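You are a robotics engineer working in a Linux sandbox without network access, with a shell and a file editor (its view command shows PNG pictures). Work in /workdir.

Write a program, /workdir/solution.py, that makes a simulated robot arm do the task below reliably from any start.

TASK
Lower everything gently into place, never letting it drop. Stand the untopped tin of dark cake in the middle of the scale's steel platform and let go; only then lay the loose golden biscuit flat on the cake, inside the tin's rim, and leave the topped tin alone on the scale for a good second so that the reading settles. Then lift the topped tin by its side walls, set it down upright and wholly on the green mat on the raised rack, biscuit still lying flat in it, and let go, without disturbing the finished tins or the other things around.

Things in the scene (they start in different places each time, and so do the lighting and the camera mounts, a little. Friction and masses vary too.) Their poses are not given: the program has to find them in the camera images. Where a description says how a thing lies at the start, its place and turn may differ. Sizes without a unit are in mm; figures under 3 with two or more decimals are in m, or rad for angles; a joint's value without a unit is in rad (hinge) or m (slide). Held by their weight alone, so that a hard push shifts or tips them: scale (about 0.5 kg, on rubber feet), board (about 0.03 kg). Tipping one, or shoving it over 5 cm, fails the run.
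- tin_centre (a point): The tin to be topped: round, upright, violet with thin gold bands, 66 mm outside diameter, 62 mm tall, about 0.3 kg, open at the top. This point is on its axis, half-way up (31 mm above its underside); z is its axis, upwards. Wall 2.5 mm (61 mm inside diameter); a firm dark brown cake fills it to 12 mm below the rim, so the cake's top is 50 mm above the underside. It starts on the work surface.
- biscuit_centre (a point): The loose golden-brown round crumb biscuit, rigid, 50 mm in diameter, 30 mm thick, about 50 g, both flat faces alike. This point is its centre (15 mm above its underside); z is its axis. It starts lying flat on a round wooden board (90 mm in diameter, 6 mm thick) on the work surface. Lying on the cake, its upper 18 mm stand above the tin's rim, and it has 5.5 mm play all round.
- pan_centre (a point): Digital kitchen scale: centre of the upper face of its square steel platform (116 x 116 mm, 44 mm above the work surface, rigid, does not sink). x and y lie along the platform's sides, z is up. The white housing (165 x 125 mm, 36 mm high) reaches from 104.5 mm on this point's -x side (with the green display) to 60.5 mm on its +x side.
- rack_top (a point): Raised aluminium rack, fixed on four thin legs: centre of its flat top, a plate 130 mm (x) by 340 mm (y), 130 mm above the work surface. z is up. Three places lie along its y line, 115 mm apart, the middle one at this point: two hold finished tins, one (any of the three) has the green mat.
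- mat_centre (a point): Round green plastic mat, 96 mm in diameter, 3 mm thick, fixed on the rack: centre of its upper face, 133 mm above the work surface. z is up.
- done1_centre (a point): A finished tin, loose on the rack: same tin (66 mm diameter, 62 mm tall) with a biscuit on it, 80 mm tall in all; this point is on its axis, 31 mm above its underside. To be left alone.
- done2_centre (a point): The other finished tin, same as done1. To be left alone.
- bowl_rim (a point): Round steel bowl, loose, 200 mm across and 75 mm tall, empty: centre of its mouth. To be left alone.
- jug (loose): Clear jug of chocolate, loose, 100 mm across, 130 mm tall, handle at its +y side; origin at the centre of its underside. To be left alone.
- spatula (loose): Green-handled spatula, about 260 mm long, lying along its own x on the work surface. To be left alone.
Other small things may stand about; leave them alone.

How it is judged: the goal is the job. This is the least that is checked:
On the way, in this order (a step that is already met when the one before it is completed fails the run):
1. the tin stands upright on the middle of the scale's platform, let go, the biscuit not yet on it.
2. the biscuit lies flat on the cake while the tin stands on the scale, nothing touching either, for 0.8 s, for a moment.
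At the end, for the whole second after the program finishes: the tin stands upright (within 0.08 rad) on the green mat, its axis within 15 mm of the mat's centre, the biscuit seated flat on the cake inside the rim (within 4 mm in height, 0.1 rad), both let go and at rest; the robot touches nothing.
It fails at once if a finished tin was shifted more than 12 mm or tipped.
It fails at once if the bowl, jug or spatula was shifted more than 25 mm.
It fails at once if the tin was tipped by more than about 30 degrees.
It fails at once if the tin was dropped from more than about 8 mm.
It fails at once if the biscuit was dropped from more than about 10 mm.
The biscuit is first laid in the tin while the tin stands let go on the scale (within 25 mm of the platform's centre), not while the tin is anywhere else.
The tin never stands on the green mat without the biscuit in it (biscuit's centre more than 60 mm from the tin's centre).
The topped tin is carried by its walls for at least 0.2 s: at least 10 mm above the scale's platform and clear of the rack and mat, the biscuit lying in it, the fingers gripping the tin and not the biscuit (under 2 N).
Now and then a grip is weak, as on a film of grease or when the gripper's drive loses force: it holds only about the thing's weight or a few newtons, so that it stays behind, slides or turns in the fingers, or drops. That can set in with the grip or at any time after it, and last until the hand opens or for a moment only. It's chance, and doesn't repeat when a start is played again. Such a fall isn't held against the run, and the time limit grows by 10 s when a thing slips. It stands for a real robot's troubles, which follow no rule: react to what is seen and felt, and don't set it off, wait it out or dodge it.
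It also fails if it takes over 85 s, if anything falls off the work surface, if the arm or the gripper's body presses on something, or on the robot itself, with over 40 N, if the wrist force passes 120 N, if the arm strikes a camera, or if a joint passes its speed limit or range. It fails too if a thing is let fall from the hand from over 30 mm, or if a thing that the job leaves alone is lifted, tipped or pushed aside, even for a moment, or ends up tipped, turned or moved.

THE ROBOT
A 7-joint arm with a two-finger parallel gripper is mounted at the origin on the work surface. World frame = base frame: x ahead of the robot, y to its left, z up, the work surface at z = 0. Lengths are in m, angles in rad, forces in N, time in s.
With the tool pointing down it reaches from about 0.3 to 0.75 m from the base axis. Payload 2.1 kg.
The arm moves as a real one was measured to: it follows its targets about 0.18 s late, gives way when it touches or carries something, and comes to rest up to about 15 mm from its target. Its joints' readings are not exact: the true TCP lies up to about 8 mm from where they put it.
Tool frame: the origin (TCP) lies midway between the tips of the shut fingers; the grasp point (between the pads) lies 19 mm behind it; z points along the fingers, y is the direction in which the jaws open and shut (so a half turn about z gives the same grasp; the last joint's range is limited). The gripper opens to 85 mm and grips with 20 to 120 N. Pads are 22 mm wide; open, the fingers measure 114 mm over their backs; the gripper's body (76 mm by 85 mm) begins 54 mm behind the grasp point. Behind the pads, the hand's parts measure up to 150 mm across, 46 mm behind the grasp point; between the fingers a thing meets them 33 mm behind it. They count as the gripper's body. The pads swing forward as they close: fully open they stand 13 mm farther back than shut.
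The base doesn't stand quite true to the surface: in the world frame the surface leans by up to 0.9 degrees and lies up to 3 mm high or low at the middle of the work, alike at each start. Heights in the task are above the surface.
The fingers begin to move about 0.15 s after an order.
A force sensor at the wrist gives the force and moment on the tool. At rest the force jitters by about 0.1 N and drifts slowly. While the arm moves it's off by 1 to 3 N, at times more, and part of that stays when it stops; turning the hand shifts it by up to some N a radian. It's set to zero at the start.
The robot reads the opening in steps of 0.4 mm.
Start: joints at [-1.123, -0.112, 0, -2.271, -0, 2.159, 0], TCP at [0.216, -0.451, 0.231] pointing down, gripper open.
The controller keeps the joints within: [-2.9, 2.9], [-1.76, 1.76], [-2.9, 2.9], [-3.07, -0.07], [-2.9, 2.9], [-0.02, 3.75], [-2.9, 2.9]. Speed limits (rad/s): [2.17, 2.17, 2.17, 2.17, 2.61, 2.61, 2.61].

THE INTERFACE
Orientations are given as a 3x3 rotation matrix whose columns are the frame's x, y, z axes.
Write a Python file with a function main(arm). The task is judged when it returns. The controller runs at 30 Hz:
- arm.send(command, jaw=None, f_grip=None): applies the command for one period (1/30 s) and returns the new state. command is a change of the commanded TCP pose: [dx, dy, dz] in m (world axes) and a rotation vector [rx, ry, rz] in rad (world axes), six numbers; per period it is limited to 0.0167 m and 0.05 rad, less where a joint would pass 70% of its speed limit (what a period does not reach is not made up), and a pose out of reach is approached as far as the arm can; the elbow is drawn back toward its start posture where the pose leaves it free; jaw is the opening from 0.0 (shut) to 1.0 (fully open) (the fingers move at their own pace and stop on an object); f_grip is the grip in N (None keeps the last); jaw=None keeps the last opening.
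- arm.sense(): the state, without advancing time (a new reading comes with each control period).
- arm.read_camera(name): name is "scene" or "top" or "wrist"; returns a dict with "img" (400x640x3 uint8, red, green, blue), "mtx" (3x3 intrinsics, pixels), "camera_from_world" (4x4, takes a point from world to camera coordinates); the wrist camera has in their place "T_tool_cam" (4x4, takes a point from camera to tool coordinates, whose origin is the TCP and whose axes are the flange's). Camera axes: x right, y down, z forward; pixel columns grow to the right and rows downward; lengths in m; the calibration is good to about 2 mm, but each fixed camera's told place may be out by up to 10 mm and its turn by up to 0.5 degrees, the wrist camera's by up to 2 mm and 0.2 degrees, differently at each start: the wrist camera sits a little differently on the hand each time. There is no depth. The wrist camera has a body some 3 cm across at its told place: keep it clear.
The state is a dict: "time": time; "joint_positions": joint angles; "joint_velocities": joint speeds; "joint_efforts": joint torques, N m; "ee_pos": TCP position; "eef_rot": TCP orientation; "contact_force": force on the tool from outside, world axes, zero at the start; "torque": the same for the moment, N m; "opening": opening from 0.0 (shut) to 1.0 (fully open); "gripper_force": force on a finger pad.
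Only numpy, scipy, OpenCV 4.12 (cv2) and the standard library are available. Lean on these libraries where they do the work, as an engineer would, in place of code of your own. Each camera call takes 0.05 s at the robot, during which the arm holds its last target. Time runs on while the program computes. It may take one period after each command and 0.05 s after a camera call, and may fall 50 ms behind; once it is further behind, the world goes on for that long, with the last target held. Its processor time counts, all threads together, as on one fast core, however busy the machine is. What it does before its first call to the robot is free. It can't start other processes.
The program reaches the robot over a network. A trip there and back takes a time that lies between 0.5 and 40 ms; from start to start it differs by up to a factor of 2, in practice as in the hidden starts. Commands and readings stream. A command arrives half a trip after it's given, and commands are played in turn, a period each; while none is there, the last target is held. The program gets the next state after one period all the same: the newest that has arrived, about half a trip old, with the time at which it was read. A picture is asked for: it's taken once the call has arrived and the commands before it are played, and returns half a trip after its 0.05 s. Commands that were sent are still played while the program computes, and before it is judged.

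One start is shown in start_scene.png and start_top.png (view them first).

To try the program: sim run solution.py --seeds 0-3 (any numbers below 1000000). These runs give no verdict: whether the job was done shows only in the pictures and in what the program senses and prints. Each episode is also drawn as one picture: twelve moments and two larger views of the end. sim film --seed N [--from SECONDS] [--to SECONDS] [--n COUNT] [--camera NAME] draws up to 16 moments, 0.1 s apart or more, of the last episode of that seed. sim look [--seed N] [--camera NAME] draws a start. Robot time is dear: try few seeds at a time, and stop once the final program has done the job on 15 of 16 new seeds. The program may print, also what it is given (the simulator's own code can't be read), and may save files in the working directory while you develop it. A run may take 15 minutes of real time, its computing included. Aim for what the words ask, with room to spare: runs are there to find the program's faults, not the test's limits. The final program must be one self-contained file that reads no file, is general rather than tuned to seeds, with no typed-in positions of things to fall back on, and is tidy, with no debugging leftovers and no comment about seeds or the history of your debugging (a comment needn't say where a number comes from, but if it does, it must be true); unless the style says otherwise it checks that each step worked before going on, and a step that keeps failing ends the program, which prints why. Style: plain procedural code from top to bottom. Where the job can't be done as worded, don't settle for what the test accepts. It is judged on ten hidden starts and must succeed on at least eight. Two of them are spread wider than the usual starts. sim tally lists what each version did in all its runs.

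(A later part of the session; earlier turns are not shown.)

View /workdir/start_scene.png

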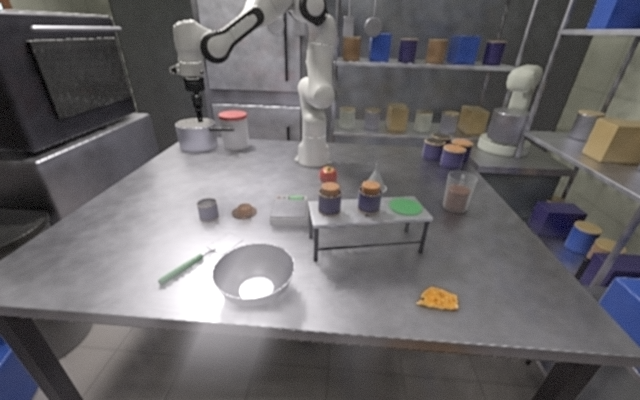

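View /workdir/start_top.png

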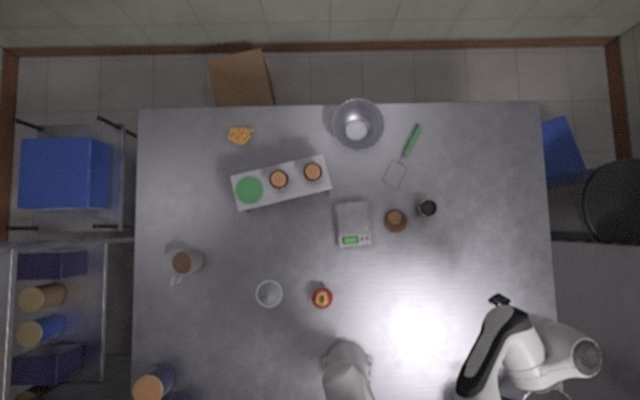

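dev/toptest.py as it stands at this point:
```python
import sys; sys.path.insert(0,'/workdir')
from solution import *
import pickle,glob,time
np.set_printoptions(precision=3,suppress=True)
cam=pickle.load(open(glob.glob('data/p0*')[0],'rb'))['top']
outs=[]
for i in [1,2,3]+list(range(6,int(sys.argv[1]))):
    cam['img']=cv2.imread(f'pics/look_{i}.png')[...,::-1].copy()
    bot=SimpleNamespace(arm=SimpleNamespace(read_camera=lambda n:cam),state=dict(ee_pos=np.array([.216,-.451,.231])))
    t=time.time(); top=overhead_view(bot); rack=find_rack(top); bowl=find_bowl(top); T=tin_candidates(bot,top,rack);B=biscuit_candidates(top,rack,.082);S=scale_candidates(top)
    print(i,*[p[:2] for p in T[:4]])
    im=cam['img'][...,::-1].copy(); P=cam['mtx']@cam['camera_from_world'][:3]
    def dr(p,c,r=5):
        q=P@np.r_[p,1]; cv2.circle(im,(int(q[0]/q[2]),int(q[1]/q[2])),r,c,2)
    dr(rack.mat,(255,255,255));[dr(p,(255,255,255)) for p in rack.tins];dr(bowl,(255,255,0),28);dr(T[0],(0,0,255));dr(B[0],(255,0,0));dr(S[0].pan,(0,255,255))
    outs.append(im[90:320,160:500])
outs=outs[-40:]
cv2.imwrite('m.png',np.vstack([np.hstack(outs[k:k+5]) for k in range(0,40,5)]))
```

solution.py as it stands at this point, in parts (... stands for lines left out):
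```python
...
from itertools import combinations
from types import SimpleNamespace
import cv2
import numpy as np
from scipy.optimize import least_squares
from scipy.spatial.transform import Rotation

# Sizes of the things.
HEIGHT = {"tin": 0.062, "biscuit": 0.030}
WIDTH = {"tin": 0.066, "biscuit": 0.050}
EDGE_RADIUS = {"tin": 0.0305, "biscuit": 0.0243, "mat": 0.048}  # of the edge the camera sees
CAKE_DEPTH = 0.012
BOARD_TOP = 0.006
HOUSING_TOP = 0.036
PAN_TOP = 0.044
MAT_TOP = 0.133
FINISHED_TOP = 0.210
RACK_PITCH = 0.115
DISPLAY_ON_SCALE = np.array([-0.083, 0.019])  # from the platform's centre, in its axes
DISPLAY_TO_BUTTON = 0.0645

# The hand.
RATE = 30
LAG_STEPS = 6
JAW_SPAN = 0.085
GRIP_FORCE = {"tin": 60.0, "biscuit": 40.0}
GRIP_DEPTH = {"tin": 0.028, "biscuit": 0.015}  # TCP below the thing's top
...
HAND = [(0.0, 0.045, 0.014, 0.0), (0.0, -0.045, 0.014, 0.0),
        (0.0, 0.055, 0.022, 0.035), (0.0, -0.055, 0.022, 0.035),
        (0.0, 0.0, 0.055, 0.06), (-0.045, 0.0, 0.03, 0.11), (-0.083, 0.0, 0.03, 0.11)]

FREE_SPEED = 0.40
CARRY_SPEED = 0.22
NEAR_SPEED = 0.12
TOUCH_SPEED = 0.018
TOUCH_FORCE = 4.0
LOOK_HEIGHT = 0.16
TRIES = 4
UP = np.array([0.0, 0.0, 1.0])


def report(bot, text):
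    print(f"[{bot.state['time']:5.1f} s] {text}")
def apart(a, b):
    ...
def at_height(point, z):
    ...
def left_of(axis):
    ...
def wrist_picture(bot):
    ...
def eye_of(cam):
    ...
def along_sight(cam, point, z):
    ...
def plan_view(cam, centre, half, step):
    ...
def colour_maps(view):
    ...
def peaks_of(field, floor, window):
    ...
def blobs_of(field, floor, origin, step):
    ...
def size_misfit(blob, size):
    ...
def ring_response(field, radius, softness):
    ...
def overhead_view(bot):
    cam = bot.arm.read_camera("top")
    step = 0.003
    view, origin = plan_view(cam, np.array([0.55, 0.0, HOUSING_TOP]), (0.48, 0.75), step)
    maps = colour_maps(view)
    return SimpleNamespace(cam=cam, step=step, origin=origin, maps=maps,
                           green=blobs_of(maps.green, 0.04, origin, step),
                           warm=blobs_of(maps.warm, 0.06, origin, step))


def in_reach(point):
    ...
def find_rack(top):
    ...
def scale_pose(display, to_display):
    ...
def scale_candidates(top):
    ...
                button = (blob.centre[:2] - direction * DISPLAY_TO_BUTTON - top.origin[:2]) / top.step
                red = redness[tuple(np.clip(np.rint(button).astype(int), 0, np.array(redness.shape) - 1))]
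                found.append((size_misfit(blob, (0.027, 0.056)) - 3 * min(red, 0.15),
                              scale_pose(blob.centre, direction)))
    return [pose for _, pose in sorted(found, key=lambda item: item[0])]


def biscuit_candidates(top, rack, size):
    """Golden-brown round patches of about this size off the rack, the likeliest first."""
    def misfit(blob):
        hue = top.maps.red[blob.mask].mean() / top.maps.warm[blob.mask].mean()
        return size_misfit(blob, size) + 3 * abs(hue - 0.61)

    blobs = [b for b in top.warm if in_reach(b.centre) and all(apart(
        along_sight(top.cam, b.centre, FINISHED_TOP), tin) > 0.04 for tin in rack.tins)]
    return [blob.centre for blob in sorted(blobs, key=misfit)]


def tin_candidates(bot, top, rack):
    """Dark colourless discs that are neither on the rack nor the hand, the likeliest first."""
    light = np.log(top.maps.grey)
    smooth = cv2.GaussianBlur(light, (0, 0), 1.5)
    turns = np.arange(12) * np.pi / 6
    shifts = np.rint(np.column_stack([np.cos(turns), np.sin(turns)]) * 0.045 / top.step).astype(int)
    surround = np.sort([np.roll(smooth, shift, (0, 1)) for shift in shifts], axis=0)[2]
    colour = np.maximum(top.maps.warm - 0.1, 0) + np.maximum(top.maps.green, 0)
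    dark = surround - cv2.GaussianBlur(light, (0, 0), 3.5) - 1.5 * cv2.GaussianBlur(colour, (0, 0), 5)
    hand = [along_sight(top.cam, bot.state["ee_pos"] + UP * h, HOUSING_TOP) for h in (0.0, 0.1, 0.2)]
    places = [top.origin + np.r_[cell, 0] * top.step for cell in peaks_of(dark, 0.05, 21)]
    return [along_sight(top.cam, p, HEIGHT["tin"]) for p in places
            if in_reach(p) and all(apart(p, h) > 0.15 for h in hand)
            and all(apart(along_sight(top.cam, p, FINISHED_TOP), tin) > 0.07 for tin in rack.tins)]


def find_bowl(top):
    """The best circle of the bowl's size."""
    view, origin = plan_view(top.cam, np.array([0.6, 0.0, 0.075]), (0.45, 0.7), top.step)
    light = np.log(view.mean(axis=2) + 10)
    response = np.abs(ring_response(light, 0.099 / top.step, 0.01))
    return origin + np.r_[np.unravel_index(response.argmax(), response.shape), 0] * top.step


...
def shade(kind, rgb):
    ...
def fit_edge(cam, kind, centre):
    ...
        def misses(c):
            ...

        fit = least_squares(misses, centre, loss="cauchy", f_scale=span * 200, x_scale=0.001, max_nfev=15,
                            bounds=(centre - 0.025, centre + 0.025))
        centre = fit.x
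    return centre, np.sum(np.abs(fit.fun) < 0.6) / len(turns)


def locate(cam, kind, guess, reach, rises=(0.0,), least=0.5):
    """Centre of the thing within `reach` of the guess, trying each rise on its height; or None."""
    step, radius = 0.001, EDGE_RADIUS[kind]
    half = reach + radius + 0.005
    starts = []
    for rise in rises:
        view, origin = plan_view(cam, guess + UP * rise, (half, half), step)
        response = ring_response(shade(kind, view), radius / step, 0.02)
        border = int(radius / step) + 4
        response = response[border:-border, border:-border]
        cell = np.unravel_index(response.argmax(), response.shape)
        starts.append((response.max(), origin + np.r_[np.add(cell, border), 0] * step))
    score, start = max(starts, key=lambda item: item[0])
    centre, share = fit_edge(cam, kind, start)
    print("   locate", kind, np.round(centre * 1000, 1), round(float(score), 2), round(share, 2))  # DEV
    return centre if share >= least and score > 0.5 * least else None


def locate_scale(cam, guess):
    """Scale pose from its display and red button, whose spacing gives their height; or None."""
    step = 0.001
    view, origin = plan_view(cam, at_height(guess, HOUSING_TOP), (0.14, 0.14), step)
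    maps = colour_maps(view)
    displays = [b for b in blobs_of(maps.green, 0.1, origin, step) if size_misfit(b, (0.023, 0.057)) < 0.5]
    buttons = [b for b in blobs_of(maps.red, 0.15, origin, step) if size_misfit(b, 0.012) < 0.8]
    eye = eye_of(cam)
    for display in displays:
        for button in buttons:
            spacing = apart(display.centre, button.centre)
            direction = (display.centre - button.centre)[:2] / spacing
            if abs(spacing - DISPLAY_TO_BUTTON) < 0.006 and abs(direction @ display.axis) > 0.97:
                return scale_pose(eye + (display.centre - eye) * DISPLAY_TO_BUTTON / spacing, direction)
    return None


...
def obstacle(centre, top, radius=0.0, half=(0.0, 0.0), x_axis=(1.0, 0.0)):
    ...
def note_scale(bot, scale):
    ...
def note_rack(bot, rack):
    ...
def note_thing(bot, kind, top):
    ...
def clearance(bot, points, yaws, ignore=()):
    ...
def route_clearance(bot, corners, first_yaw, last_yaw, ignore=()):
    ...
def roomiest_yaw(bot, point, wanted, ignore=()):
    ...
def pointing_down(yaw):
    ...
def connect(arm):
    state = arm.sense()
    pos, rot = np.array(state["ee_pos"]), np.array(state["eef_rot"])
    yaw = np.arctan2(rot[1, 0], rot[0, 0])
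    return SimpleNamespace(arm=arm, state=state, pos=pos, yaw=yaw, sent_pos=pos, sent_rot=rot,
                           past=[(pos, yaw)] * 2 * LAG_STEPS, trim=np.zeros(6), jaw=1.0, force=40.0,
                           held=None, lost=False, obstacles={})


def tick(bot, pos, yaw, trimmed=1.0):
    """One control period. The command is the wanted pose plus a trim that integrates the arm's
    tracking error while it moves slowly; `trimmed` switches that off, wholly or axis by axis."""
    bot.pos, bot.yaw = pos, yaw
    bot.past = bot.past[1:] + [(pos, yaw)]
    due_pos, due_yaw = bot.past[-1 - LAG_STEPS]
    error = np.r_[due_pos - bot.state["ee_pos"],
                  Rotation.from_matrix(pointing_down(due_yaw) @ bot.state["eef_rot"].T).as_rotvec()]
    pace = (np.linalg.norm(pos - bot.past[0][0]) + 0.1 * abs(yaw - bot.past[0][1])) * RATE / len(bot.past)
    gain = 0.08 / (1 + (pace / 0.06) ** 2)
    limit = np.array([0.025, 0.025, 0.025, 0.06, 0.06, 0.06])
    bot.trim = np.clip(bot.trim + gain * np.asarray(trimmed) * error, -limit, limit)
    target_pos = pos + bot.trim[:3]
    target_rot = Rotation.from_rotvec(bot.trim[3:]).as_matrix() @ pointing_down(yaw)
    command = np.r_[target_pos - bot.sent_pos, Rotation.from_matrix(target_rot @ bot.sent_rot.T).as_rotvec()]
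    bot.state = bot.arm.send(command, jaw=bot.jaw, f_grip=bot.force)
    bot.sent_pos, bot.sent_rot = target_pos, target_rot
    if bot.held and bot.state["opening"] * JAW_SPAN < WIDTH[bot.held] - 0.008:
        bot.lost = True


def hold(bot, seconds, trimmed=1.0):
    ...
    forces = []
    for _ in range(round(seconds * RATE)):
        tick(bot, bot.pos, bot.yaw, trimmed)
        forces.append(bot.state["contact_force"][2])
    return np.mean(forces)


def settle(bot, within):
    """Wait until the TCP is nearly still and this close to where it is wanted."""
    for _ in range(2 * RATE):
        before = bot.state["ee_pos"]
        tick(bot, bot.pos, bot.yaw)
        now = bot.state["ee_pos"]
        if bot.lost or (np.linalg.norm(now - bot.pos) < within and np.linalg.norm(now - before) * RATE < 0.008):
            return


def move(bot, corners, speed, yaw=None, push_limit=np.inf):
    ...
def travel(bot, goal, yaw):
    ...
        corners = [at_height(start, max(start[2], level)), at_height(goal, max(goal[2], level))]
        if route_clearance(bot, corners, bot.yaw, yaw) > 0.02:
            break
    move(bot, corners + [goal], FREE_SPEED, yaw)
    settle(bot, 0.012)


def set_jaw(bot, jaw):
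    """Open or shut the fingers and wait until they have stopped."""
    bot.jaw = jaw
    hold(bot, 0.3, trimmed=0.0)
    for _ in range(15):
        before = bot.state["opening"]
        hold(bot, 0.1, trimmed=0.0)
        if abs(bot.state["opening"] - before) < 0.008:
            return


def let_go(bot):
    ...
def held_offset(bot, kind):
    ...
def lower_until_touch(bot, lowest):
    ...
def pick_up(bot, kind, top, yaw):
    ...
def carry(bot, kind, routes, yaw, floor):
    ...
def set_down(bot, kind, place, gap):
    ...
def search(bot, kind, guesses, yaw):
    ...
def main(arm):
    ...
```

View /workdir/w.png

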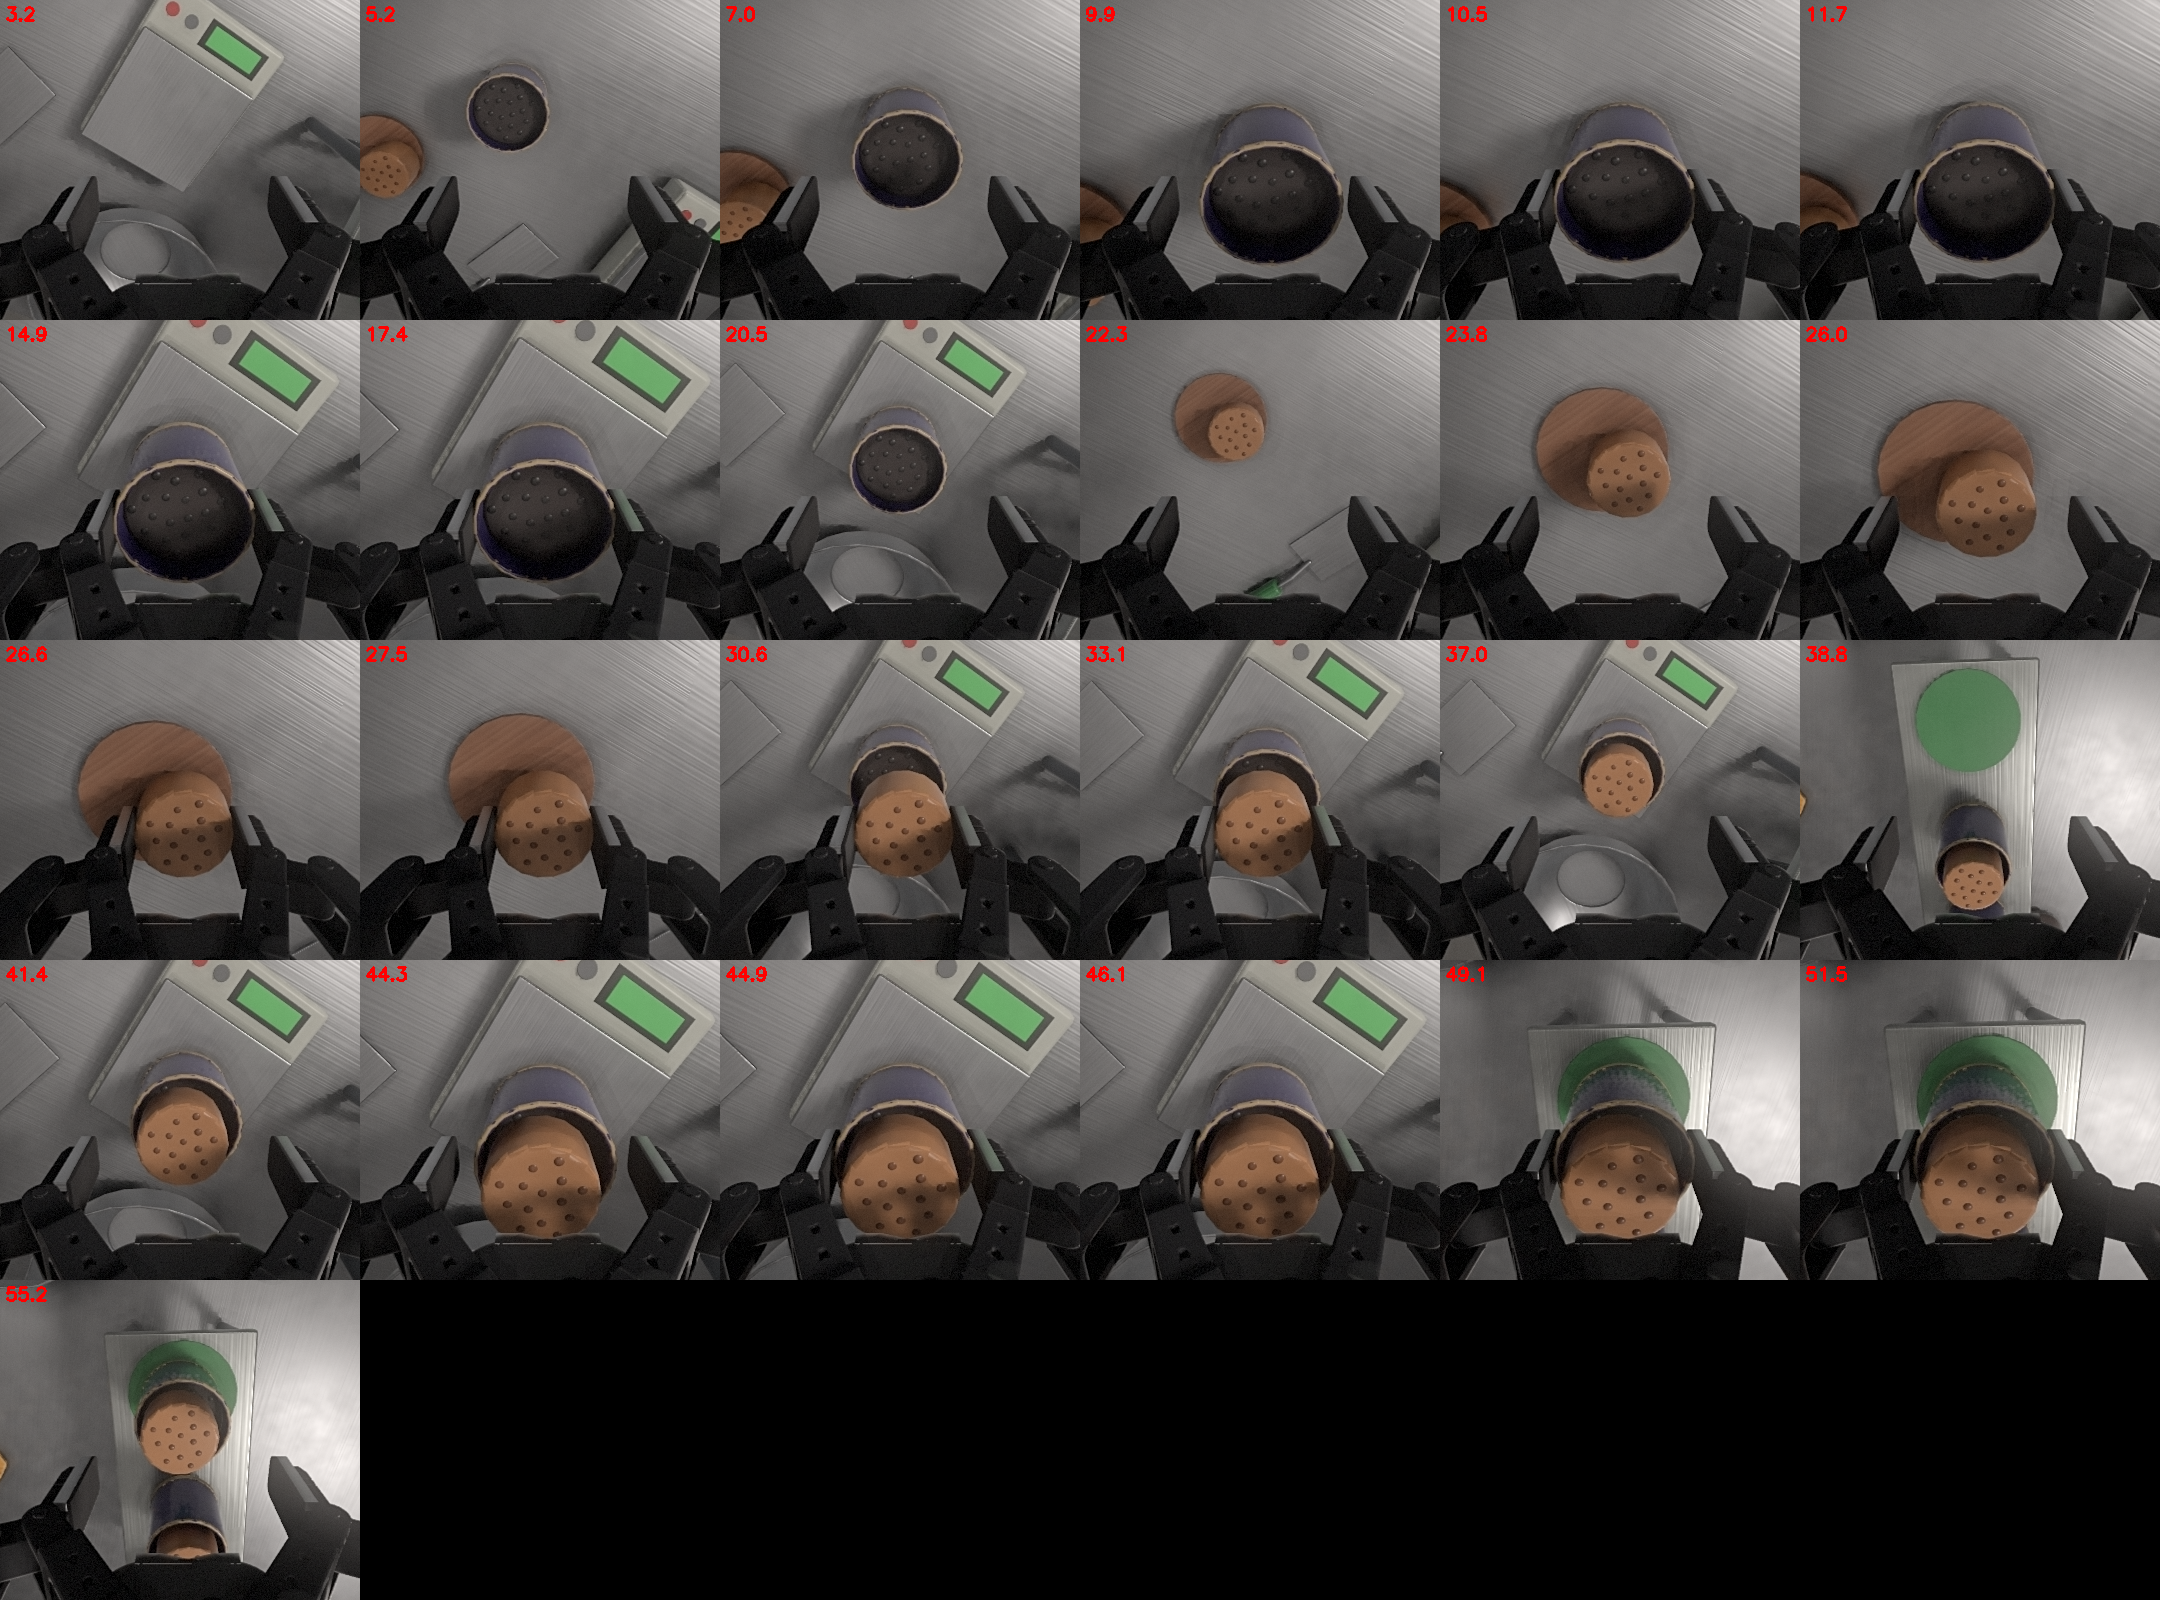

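```bash
cd /workdir; python3 - <<'E'
s=open('solution.py').read()
def rep(a,b):
    global s
    assert s.count(a)==1,(s.count(a),a); s=s.replace(a,b)
def between(a,b,new):
    global s
    i=s.index(a); j=s.index(b,i) if b else len(s); s=s[:i]+new+s[j:]
rep('''EDGE_RADIUS = {"tin": 0.0305, "biscuit": 0.0243, "mat": 0.048}  # of the edge the camera sees
''','''# The round edge that the camera sees: its radius, and how far it lies below the thing's top.
EDGE_RADIUS = {"tin": 0.0305, "biscuit": 0.0243, "mat": 0.0472}
EDGE_DROP = {"tin": 0.0, "biscuit": 0.003, "mat": 0.0}
''')
rep("BOARD_TOP = 0.006\n","BISCUIT_PROUD = HEIGHT[\"biscuit\"] - CAKE_DEPTH\n")
rep("[-0.083, 0.019]","[-0.0815, 0.018]"); rep("= 0.0645","= 0.0625")
rep("TOUCH_SPEED = 0.018\nTOUCH_FORCE = 4.0\n",'TOUCH_SPEED = 0.02\nTOUCH_FORCE = {"tin": 3.5, "biscuit": 1.5}\n')
rep("(0.48, 0.75), step)","(0.48, 0.65), step)")
between("def biscuit_candidates","def find_bowl",'''def remoteness(point, scale):
    """A penalty on candidates that lie far from the scale, where the work is done."""
    return 2 * max(0.0, apart(point, scale.pan) - 0.42)


def is_finished_tin(cam, point, rack):
    return any(apart(along_sight(cam, point, FINISHED_TOP), tin) < 0.05 for tin in rack.tins)


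def biscuit_candidates(top, rack, scale, size):
    """Golden-brown round patches of about this size, the likeliest first."""
    def misfit(blob):
        hue = top.maps.red[blob.mask].mean() / top.maps.warm[blob.mask].mean()
        return size_misfit(blob, size) + 3 * abs(hue - 0.61) + remoteness(blob.centre, scale)

    blobs = [b for b in top.warm if in_reach(b.centre) and not is_finished_tin(top.cam, b.centre, rack)]
    return [blob.centre for blob in sorted(blobs, key=misfit)]


def tin_candidates(bot, top, rack, scale):
    """Dark colourless discs other than the robot's hand, the likeliest first."""
    light = np.log(top.maps.grey)
    smooth = cv2.GaussianBlur(light, (0, 0), 1.5)
    turns = np.arange(12) * np.pi / 6
    shifts = np.rint(np.column_stack([np.cos(turns), np.sin(turns)]) * 0.045 / top.step).astype(int)
    surround = np.sort([np.roll(smooth, shift, (0, 1)) for shift in shifts], axis=0)[2]
    colour = np.maximum(top.maps.warm - 0.1, 0) + np.maximum(top.maps.green, 0)
    dark = surround - cv2.GaussianBlur(light, (0, 0), 3.5) - 1.5 * cv2.GaussianBlur(colour, (0, 0), 5)
    score = dark + 0.5 * ring_response(-light, EDGE_RADIUS["tin"] / top.step, 0.03)
    hand = [along_sight(top.cam, bot.state["ee_pos"] + UP * h, HOUSING_TOP) for h in (0.0, 0.1, 0.2)]
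    found = []
    for cell in peaks_of(score, 0.1, 21):
        point = top.origin + np.r_[cell, 0] * top.step
        if (in_reach(point) and all(apart(point, part) > 0.15 for part in hand)
                and not is_finished_tin(top.cam, point, rack)):
            found.append((remoteness(point, scale) - score[cell], along_sight(top.cam, point, HEIGHT["tin"])))
    return [point for _, point in sorted(found, key=lambda item: item[0])]


''')
between("def locate(cam","def locate_scale",'''def locate(cam, kind, guess, reach, rises=(0.0,), least=0.5, avoid=()):
    """Top of the thing within `reach` of the guess, trying each rise on its height; or None.
    `least` is the share of its edge that must show; look-alikes at `avoid` are passed over."""
    step, radius = 0.001, EDGE_RADIUS[kind]
    half = reach + radius + 0.005
    border = int(radius / step) + 4
    starts = []
    for rise in rises:
        view, origin = plan_view(cam, guess + UP * (rise - EDGE_DROP[kind]), (half, half), step)
        response = ring_response(shade(kind, view), radius / step, 0.02)[border:-border, border:-border]
        origin = origin + np.array([border, border, 0]) * step
        for other in avoid:
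            row, column = np.rint((along_sight(cam, other, origin[2]) - origin)[:2] / step).astype(int)
            cv2.circle(response, (int(column), int(row)), int(0.04 / step), 0.0, -1)
        cell = np.unravel_index(response.argmax(), response.shape)
        starts.append((response.max(), origin + np.r_[cell, 0] * step))
    score, start = max(starts, key=lambda item: item[0])
    centre, share = fit_edge(cam, kind, start)
    print("   locate", kind, np.round((centre + UP * EDGE_DROP[kind]) * 1000, 1), round(float(score), 2), round(share, 2))  # DEV
    return centre + UP * EDGE_DROP[kind] if share >= least and score > 0.45 * least else None


''')
rep('''    gain = 0.08 / (1 + (pace / 0.06) ** 2)
''','''    gain = (0.14 if bot.speed < 0.002 else 0.07) / (1 + (pace / 0.06) ** 2)  # higher while friction holds it
''')
rep('''    bot.state = bot.arm.send(command, jaw=bot.jaw, f_grip=bot.force)
''','''    before = bot.state["ee_pos"]
    bot.state = bot.arm.send(command, jaw=bot.jaw, f_grip=bot.force)
    bot.speed = (bot.speed + np.linalg.norm(bot.state["ee_pos"] - before) * RATE) / 2
''')
rep("held=None, lost=False,","speed=0.0, held=None, lost=False,")
between("def settle","def move(",'''def settle(bot, within, within_z=0.012):
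    """Wait until the TCP is nearly still and this close, sideways and in height, to its goal."""
    for _ in range(2 * RATE):
        off_z = abs(bot.state["ee_pos"][2] - bot.pos[2])
        tick(bot, bot.pos, bot.yaw, (1, 1, off_z > within_z / 2, 1, 1, 1))
        if bot.lost or (apart(bot.state["ee_pos"], bot.pos) < within and off_z < within_z and bot.speed < 0.01):
            return


''')
between("def set_jaw",None,'''def wait_for_fingers(bot):
    hold(bot, 0.2, trimmed=0.0)
    for _ in range(15):
        before = bot.state["opening"]
        hold(bot, 0.1, trimmed=0.0)
        if abs(bot.state["opening"] - before) < 0.008:
            return


def close_on(bot, kind):
    """Close the fingers, slowly over the last part. Returns the width at which they stop."""
    bot.force = GRIP_FORCE[kind]
    for width in np.linspace(WIDTH[kind] + 0.008, WIDTH[kind] - 0.006, 14):
        bot.jaw = width / JAW_SPAN
        tick(bot, bot.pos, bot.yaw, trimmed=0.0)
    bot.jaw = 0.0
    wait_for_fingers(bot)
    return bot.state["opening"] * JAW_SPAN


def let_go(bot):
    """Open the hand and raise it clear of what it held."""
    bot.held, bot.lost, bot.jaw = None, False, 1.0
    wait_for_fingers(bot)
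    move(bot, [bot.pos + UP * 0.075], CARRY_SPEED)
    settle(bot, 0.012)


# ---------------------------------------------------------------- picking and placing

def held_offset(bot, kind):
    """Where the held thing's top is from the TCP, in tool axes; None if it is not seen there."""
    if bot.lost:
        return None
    cam = wrist_picture(bot)
    tcp = bot.state["ee_pos"]
    top = locate(cam, kind, tcp + UP * GRIP_DEPTH[kind], 0.015, (0.0, -0.008, -0.016, -0.024), least=0.3)
    return None if top is None else bot.state["eef_rot"].T @ (top - tcp)


def lower_until_touch(bot, kind, lowest, within=0.004):
    """Lower slowly, pausing while more than `within` off to the side, until the load stands
    on something. Returns False if that has not happened at TCP height `lowest`."""
    free_force = hold(bot, 0.2, (1, 1, 0, 1, 1, 1))
    forces = [free_force] * 3
    patience = 2 * RATE
    while bot.state["ee_pos"][2] > lowest and bot.pos[2] > lowest - 0.015 and not bot.lost:
        support = np.mean(forces[-3:]) - free_force
        if support > TOUCH_FORCE[kind]:
            if hold(bot, 0.15, trimmed=0.0) - free_force > 0.7 * TOUCH_FORCE[kind]:
                print("   touch", np.round(bot.state["ee_pos"] * 1000, 1), "expected", np.round(bot.pos[:2] * 1000, 1), round(lowest * 1000 + 10, 1))  # DEV
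                return True
            forces = [free_force] * 3
        touching = support > TOUCH_FORCE[kind] / 2
        pause = not touching and patience > 0 and apart(bot.state["ee_pos"], bot.pos) > within
        patience -= pause
        tick(bot, bot.pos - UP * TOUCH_SPEED / RATE * (0.3 if pause else 1.0), bot.yaw,
             0.0 if touching else (1, 1, 0, 1, 1, 1))
        forces.append(bot.state["contact_force"][2])
    return False


def pick_up(bot, kind, top, yaw):
    """Grip the thing whose top was seen at `top` and lift it a little.
    Returns False, with the hand open and raised again, if that did not work."""
    yaw = roomiest_yaw(bot, top - UP * GRIP_DEPTH[kind], yaw, ignore=(kind,))
    if apart(bot.pos, top) > 0.04 or abs(yaw - bot.yaw) > 0.4:
        travel(bot, top + UP * 0.06, yaw)
    move(bot, [top + UP * 0.015], CARRY_SPEED, yaw)
    settle(bot, 0.008)
    top = locate(wrist_picture(bot), kind, top, 0.015, least=0.35)
    if top is None:
        return give_up_grip(bot, f"the {kind} is not under the hand")
    grip = top - UP * GRIP_DEPTH[kind]
    move(bot, [at_height(grip, bot.pos[2] - 0.005)], NEAR_SPEED)
    settle(bot, 0.004)
    if not move(bot, [grip], NEAR_SPEED / 2, push_limit=6.0):
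        return give_up_grip(bot, f"the fingers met something on the way down to the {kind}")
    settle(bot, 0.002, 0.0015)
    width = close_on(bot, kind)
    print("   grip", np.round((bot.state["ee_pos"] - grip) * 1000, 1), round(width * 1000, 1), round(bot.state["gripper_force"]), bot.state["time"])  # DEV
    if abs(width - WIDTH[kind]) > 0.005:
        return give_up_grip(bot, f"the fingers stopped at {width * 1000:.0f} mm, which is not the {kind}")
    bot.held = kind
    before = held_offset(bot, kind)
    move(bot, [grip + UP * 0.02], NEAR_SPEED / 2)
    settle(bot, 0.008)
    after = held_offset(bot, kind)
    print("   offset", None if after is None else np.round(after * 1000, 1))  # DEV
    if before is None or after is None or after[2] - before[2] > 0.003:
        lower_until_touch(bot, kind, grip[2])
        return give_up_grip(bot, f"the {kind} did not come up with the fingers")
    return True


def give_up_grip(bot, why):
    report(bot, why)
    let_go(bot)
    return False


def carry(bot, kind, routes, yaw, floor):
    """Carry the load along the first route that has room, as low as it can be above `floor`."""
    hang = HEIGHT[kind] - GRIP_DEPTH[kind]
    lowest = max(floor + 0.022 + hang, bot.pos[2])
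    for level in (lowest, max(lowest, 0.13 + hang), FINISHED_TOP + 0.03 + hang):
        for route in routes:
            corners = [at_height(point, level) for point in [bot.pos] + route]
            if route_clearance(bot, corners, bot.yaw, yaw, ignore=(kind,)) > 0.008:
                move(bot, corners, CARRY_SPEED, yaw)
                return
    move(bot, corners, CARRY_SPEED, yaw)


def set_down(bot, kind, place, gap, within):
    """Line the load up `gap` above `place`, lower it until it stands there, and let go."""
    settle(bot, 0.01)
    offset = held_offset(bot, kind)
    print("   offset", None if offset is None else np.round(offset * 1000, 1))  # DEV
    if offset is None:
        offset = np.array([0.0, 0.0, -GRIP_DEPTH[kind]])
    standing = place + UP * HEIGHT[kind] - pointing_down(bot.yaw) @ offset
    if not bot.lost:
        move(bot, [at_height(standing, min(bot.pos[2], standing[2] + gap))], NEAR_SPEED / 2, push_limit=6.0)
        settle(bot, 1.5 * within)
        if not lower_until_touch(bot, kind, standing[2] - 0.01, within) and not bot.lost:
            report(bot, f"no touch was felt under the {kind}")
    if bot.lost:
        report(bot, f"the {kind} slipped out of the hand")
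    let_go(bot)


# ---------------------------------------------------------------- looking for things

def search(bot, kind, guesses, yaw):
    """Look at each guess in turn from above until the thing is seen. Returns its top."""
    for guess in guesses[:TRIES]:
        turn = roomiest_yaw(bot, guess - UP * GRIP_DEPTH[kind], yaw, ignore=(kind,))
        travel(bot, at_height(guess, LOOK_HEIGHT), turn)
        top = locate(wrist_picture(bot), kind, guess, 0.06, (0.0, -0.015, 0.015), least=0.6)
        if top is not None:
            note_thing(bot, kind, top)
            return top
    raise RuntimeError(f"the {kind} cannot be found")


def find_again(bot, kind, rack, scale):
    """Find the thing after the hand has let go of it or lost it. Returns its top."""
    finished = [tin - UP * (0.013 if kind == "tin" else -0.005) for tin in rack.tins]
    for reach, rise in ((0.03, 0.0), (0.12, 0.0), (0.2, 0.06)):
        if rise:
            travel(bot, at_height(bot.pos, max(bot.pos[2] + rise, 0.22)), bot.yaw)
        levels = np.arange(HEIGHT[kind], min(bot.pos[2], FINISHED_TOP + 0.02), 0.012)
        top = locate(wrist_picture(bot), kind, at_height(bot.pos, 0.0), reach, levels,
                     least=0.45, avoid=finished)
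        if top is not None:
            note_thing(bot, kind, top)
            return top
    travel(bot, bot.home, bot.home_yaw)
    view = overhead_view(bot)
    guesses = biscuit_candidates(view, rack, scale, 0.055)
    if kind == "tin":
        guesses = tin_candidates(bot, view, rack, scale)[:2] + [at_height(p, HEIGHT["tin"]) for p in guesses]
    return search(bot, kind, guesses, 0.0)


def biscuit_seated(bot, tin):
    """Whether the biscuit is seen lying on the cake of the tin below the hand."""
    biscuit = locate(wrist_picture(bot), "biscuit", tin + UP * BISCUIT_PROUD, 0.015)
    return (biscuit is not None and apart(biscuit, tin) < 0.008
            and abs(biscuit[2] - tin[2] - BISCUIT_PROUD) < 0.004)


def stands_on(tin, place, within):
    return apart(tin, place) < within and abs(tin[2] - HEIGHT["tin"] - place[2]) < 0.012


# ---------------------------------------------------------------- the job

def measure_scale(bot, candidates):
    """The scale's exact pose, with the turn of the hand that has room over it."""
    for guess in candidates[:TRIES]:
        yaw = roomiest_yaw(bot, guess.pan + UP * (HEIGHT["tin"] - GRIP_DEPTH["tin"]), 0.5)
        travel(bot, at_height(guess.pan, LOOK_HEIGHT), yaw)
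        scale = locate_scale(wrist_picture(bot), guess.pan)
        if scale is not None:
            scale.yaw = yaw
            note_scale(bot, scale)
            print("   scale", scale.pan, yaw)  # DEV
            return scale
    raise RuntimeError("the scale cannot be found")


def measure_mat(bot, rack):
    """Put the mat's exact place into `rack`, with a turn of the hand that keeps the jaws across it."""
    rack.yaw = np.arctan2(rack.line[1], rack.line[0])
    for extra in (0.0, 0.03):
        travel(bot, at_height(rack.mat, FINISHED_TOP + 0.05 + extra), rack.yaw)
        mat = locate(wrist_picture(bot), "mat", rack.mat, 0.05, (0.0, -0.01, 0.01))
        if mat is not None:
            shift = at_height(mat - rack.mat, 0.0)
            rack.mat, rack.centre = mat, rack.centre + shift[:2]
            rack.tins = [tin + shift for tin in rack.tins]
            note_rack(bot, rack)
            return
    raise RuntimeError("the mat cannot be found")


def routes_to_mat(bot, rack):
    """Straight to the mat, or else along one side of the rack and in from there."""
    side = left_of(rack.line) * 0.125
    if np.linalg.norm(rack.mat[:2] + side) < 0.34:
        side = -side
    abreast = rack.centre + rack.line * np.clip((bot.pos[:2] - rack.centre) @ rack.line, -0.17, 0.17)
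    return [[rack.mat], [abreast + side, rack.mat[:2] + side, rack.mat]]


def stand_tin_on_scale(bot, tin, rack, scale):
    for _ in range(TRIES):
        if pick_up(bot, "tin", tin, bot.yaw):
            carry(bot, "tin", [[scale.pan]], scale.yaw, scale.pan[2])
            set_down(bot, "tin", scale.pan, 0.014, 0.003)
        tin = find_again(bot, "tin", rack, scale)
        if stands_on(tin, scale.pan, 0.01):
            report(bot, f"the tin stands on the scale, {apart(tin, scale.pan) * 1000:.0f} mm from its middle")
            return tin
    raise RuntimeError("the tin could not be stood on the scale")


def lay_biscuit(bot, biscuit, tin, rack, scale):
    for _ in range(TRIES):
        if pick_up(bot, "biscuit", biscuit, bot.yaw):
            carry(bot, "biscuit", [[tin]], scale.yaw, tin[2])
            set_down(bot, "biscuit", tin - UP * CAKE_DEPTH, 0.026, 0.0015)
        if apart(bot.pos, tin) < 0.03:
            seen = locate(wrist_picture(bot), "tin", tin, 0.02, least=0.35)
            tin = tin if seen is None else seen
            if biscuit_seated(bot, tin):
                del bot.obstacles["biscuit"]
                note_thing(bot, "tin", tin + UP * BISCUIT_PROUD)
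                report(bot, "the biscuit lies on the cake")
                return tin
        biscuit = find_again(bot, "biscuit", rack, scale)
    raise RuntimeError("the biscuit could not be laid flat on the cake")


def move_tin_to_mat(bot, tin, rack, scale):
    yaw = scale.yaw
    for _ in range(TRIES):
        if pick_up(bot, "tin", tin, yaw):
            carry(bot, "tin", routes_to_mat(bot, rack), rack.yaw, rack.mat[2])
            set_down(bot, "tin", rack.mat, 0.014, 0.003)
        tin, yaw = find_again(bot, "tin", rack, scale), bot.yaw
        note_thing(bot, "tin", tin + UP * BISCUIT_PROUD)
        if stands_on(tin, rack.mat, 0.009):
            if not biscuit_seated(bot, tin):
                raise RuntimeError("the tin is on the mat, but the biscuit is not seen flat in it")
            report(bot, f"the topped tin stands on the mat, {apart(tin, rack.mat) * 1000:.0f} mm from its middle")
            return
    raise RuntimeError("the topped tin could not be stood on the mat")


def main(arm):
    bot = connect(arm)
    try:
        view = overhead_view(bot)
        rack = find_rack(view)
        note_rack(bot, rack)
        bot.obstacles["bowl"] = obstacle(find_bowl(view), 0.075, 0.1)
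        scale = measure_scale(bot, scale_candidates(view))
        tins = tin_candidates(view, rack, scale)
        biscuits = biscuit_candidates(view, rack, scale, 0.082)
        if biscuits:
            note_thing(bot, "biscuit", biscuits[0])

        tin = search(bot, "tin", tins, scale.yaw)
        tin = stand_tin_on_scale(bot, tin, rack, scale)

        biscuit = search(bot, "biscuit", biscuits, scale.yaw)
        tin = lay_biscuit(bot, biscuit, tin, rack, scale)

        weighed_at = bot.state["time"] + WEIGHING_TIME
        measure_mat(bot, rack)
        while bot.state["time"] < weighed_at:
            hold(bot, 0.1)

        move_tin_to_mat(bot, tin, rack, scale)
    except RuntimeError as why:
        report(bot, f"stopped: {why}")
''')
rep("TRIES = 4\n","WEIGHING_TIME = 1.5\nTRIES = 4\n")
rep("def tin_candidates(bot, top,","def tin_candidates(top,"); rep("tin_candidates(bot, view,","tin_candidates(view,")
rep('along_sight(top.cam, bot.state["ee_pos"] + UP * h','along_sight(top.cam, top.tcp + UP * h')
rep("SimpleNamespace(cam=cam, step=step, origin=origin, maps=maps,",'SimpleNamespace(cam=cam, step=step, origin=origin, maps=maps, tcp=bot.state["ee_pos"],')
rep("pos=pos, yaw=yaw, sent_pos=pos, sent_rot=rot,\n","pos=pos, yaw=yaw, home=pos, home_yaw=yaw,\n                           sent_pos=pos, sent_rot=rot,\n")
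open('solution.py','w').write(s)
E
for s in $(seq 41 80); do sim look --seed $s --camera top >/dev/null; done
sed -i 's/T=tin_candidates(bot,top,rack);B=biscuit_candidates(top,rack,.082);S=scale_candidates(top)/S=scale_candidates(top);T=tin_candidates(top,rack,S[0]);B=biscuit_candidates(top,rack,S[0],.082)/; s/^    print(i.*//; s/outs=outs\[-40:\]//; s/range(0,40,5)/range(0,80,8)/; s/k:k+5/k:k+8/; s/im\[90:320,160:500\]/cv2.resize(im[90:320,160:500],None,fx=.75,fy=.75,interpolation=cv2.INTER_AREA)/' dev/toptest.py
ls pics | grep look | sort -V | tail -42 | head -3; ls pics | grep look | sort -V | tail -1;  ls pics | grep -c look
```

```text
look_41.png
look_42.png
look_43.png
look_82.png
82
```

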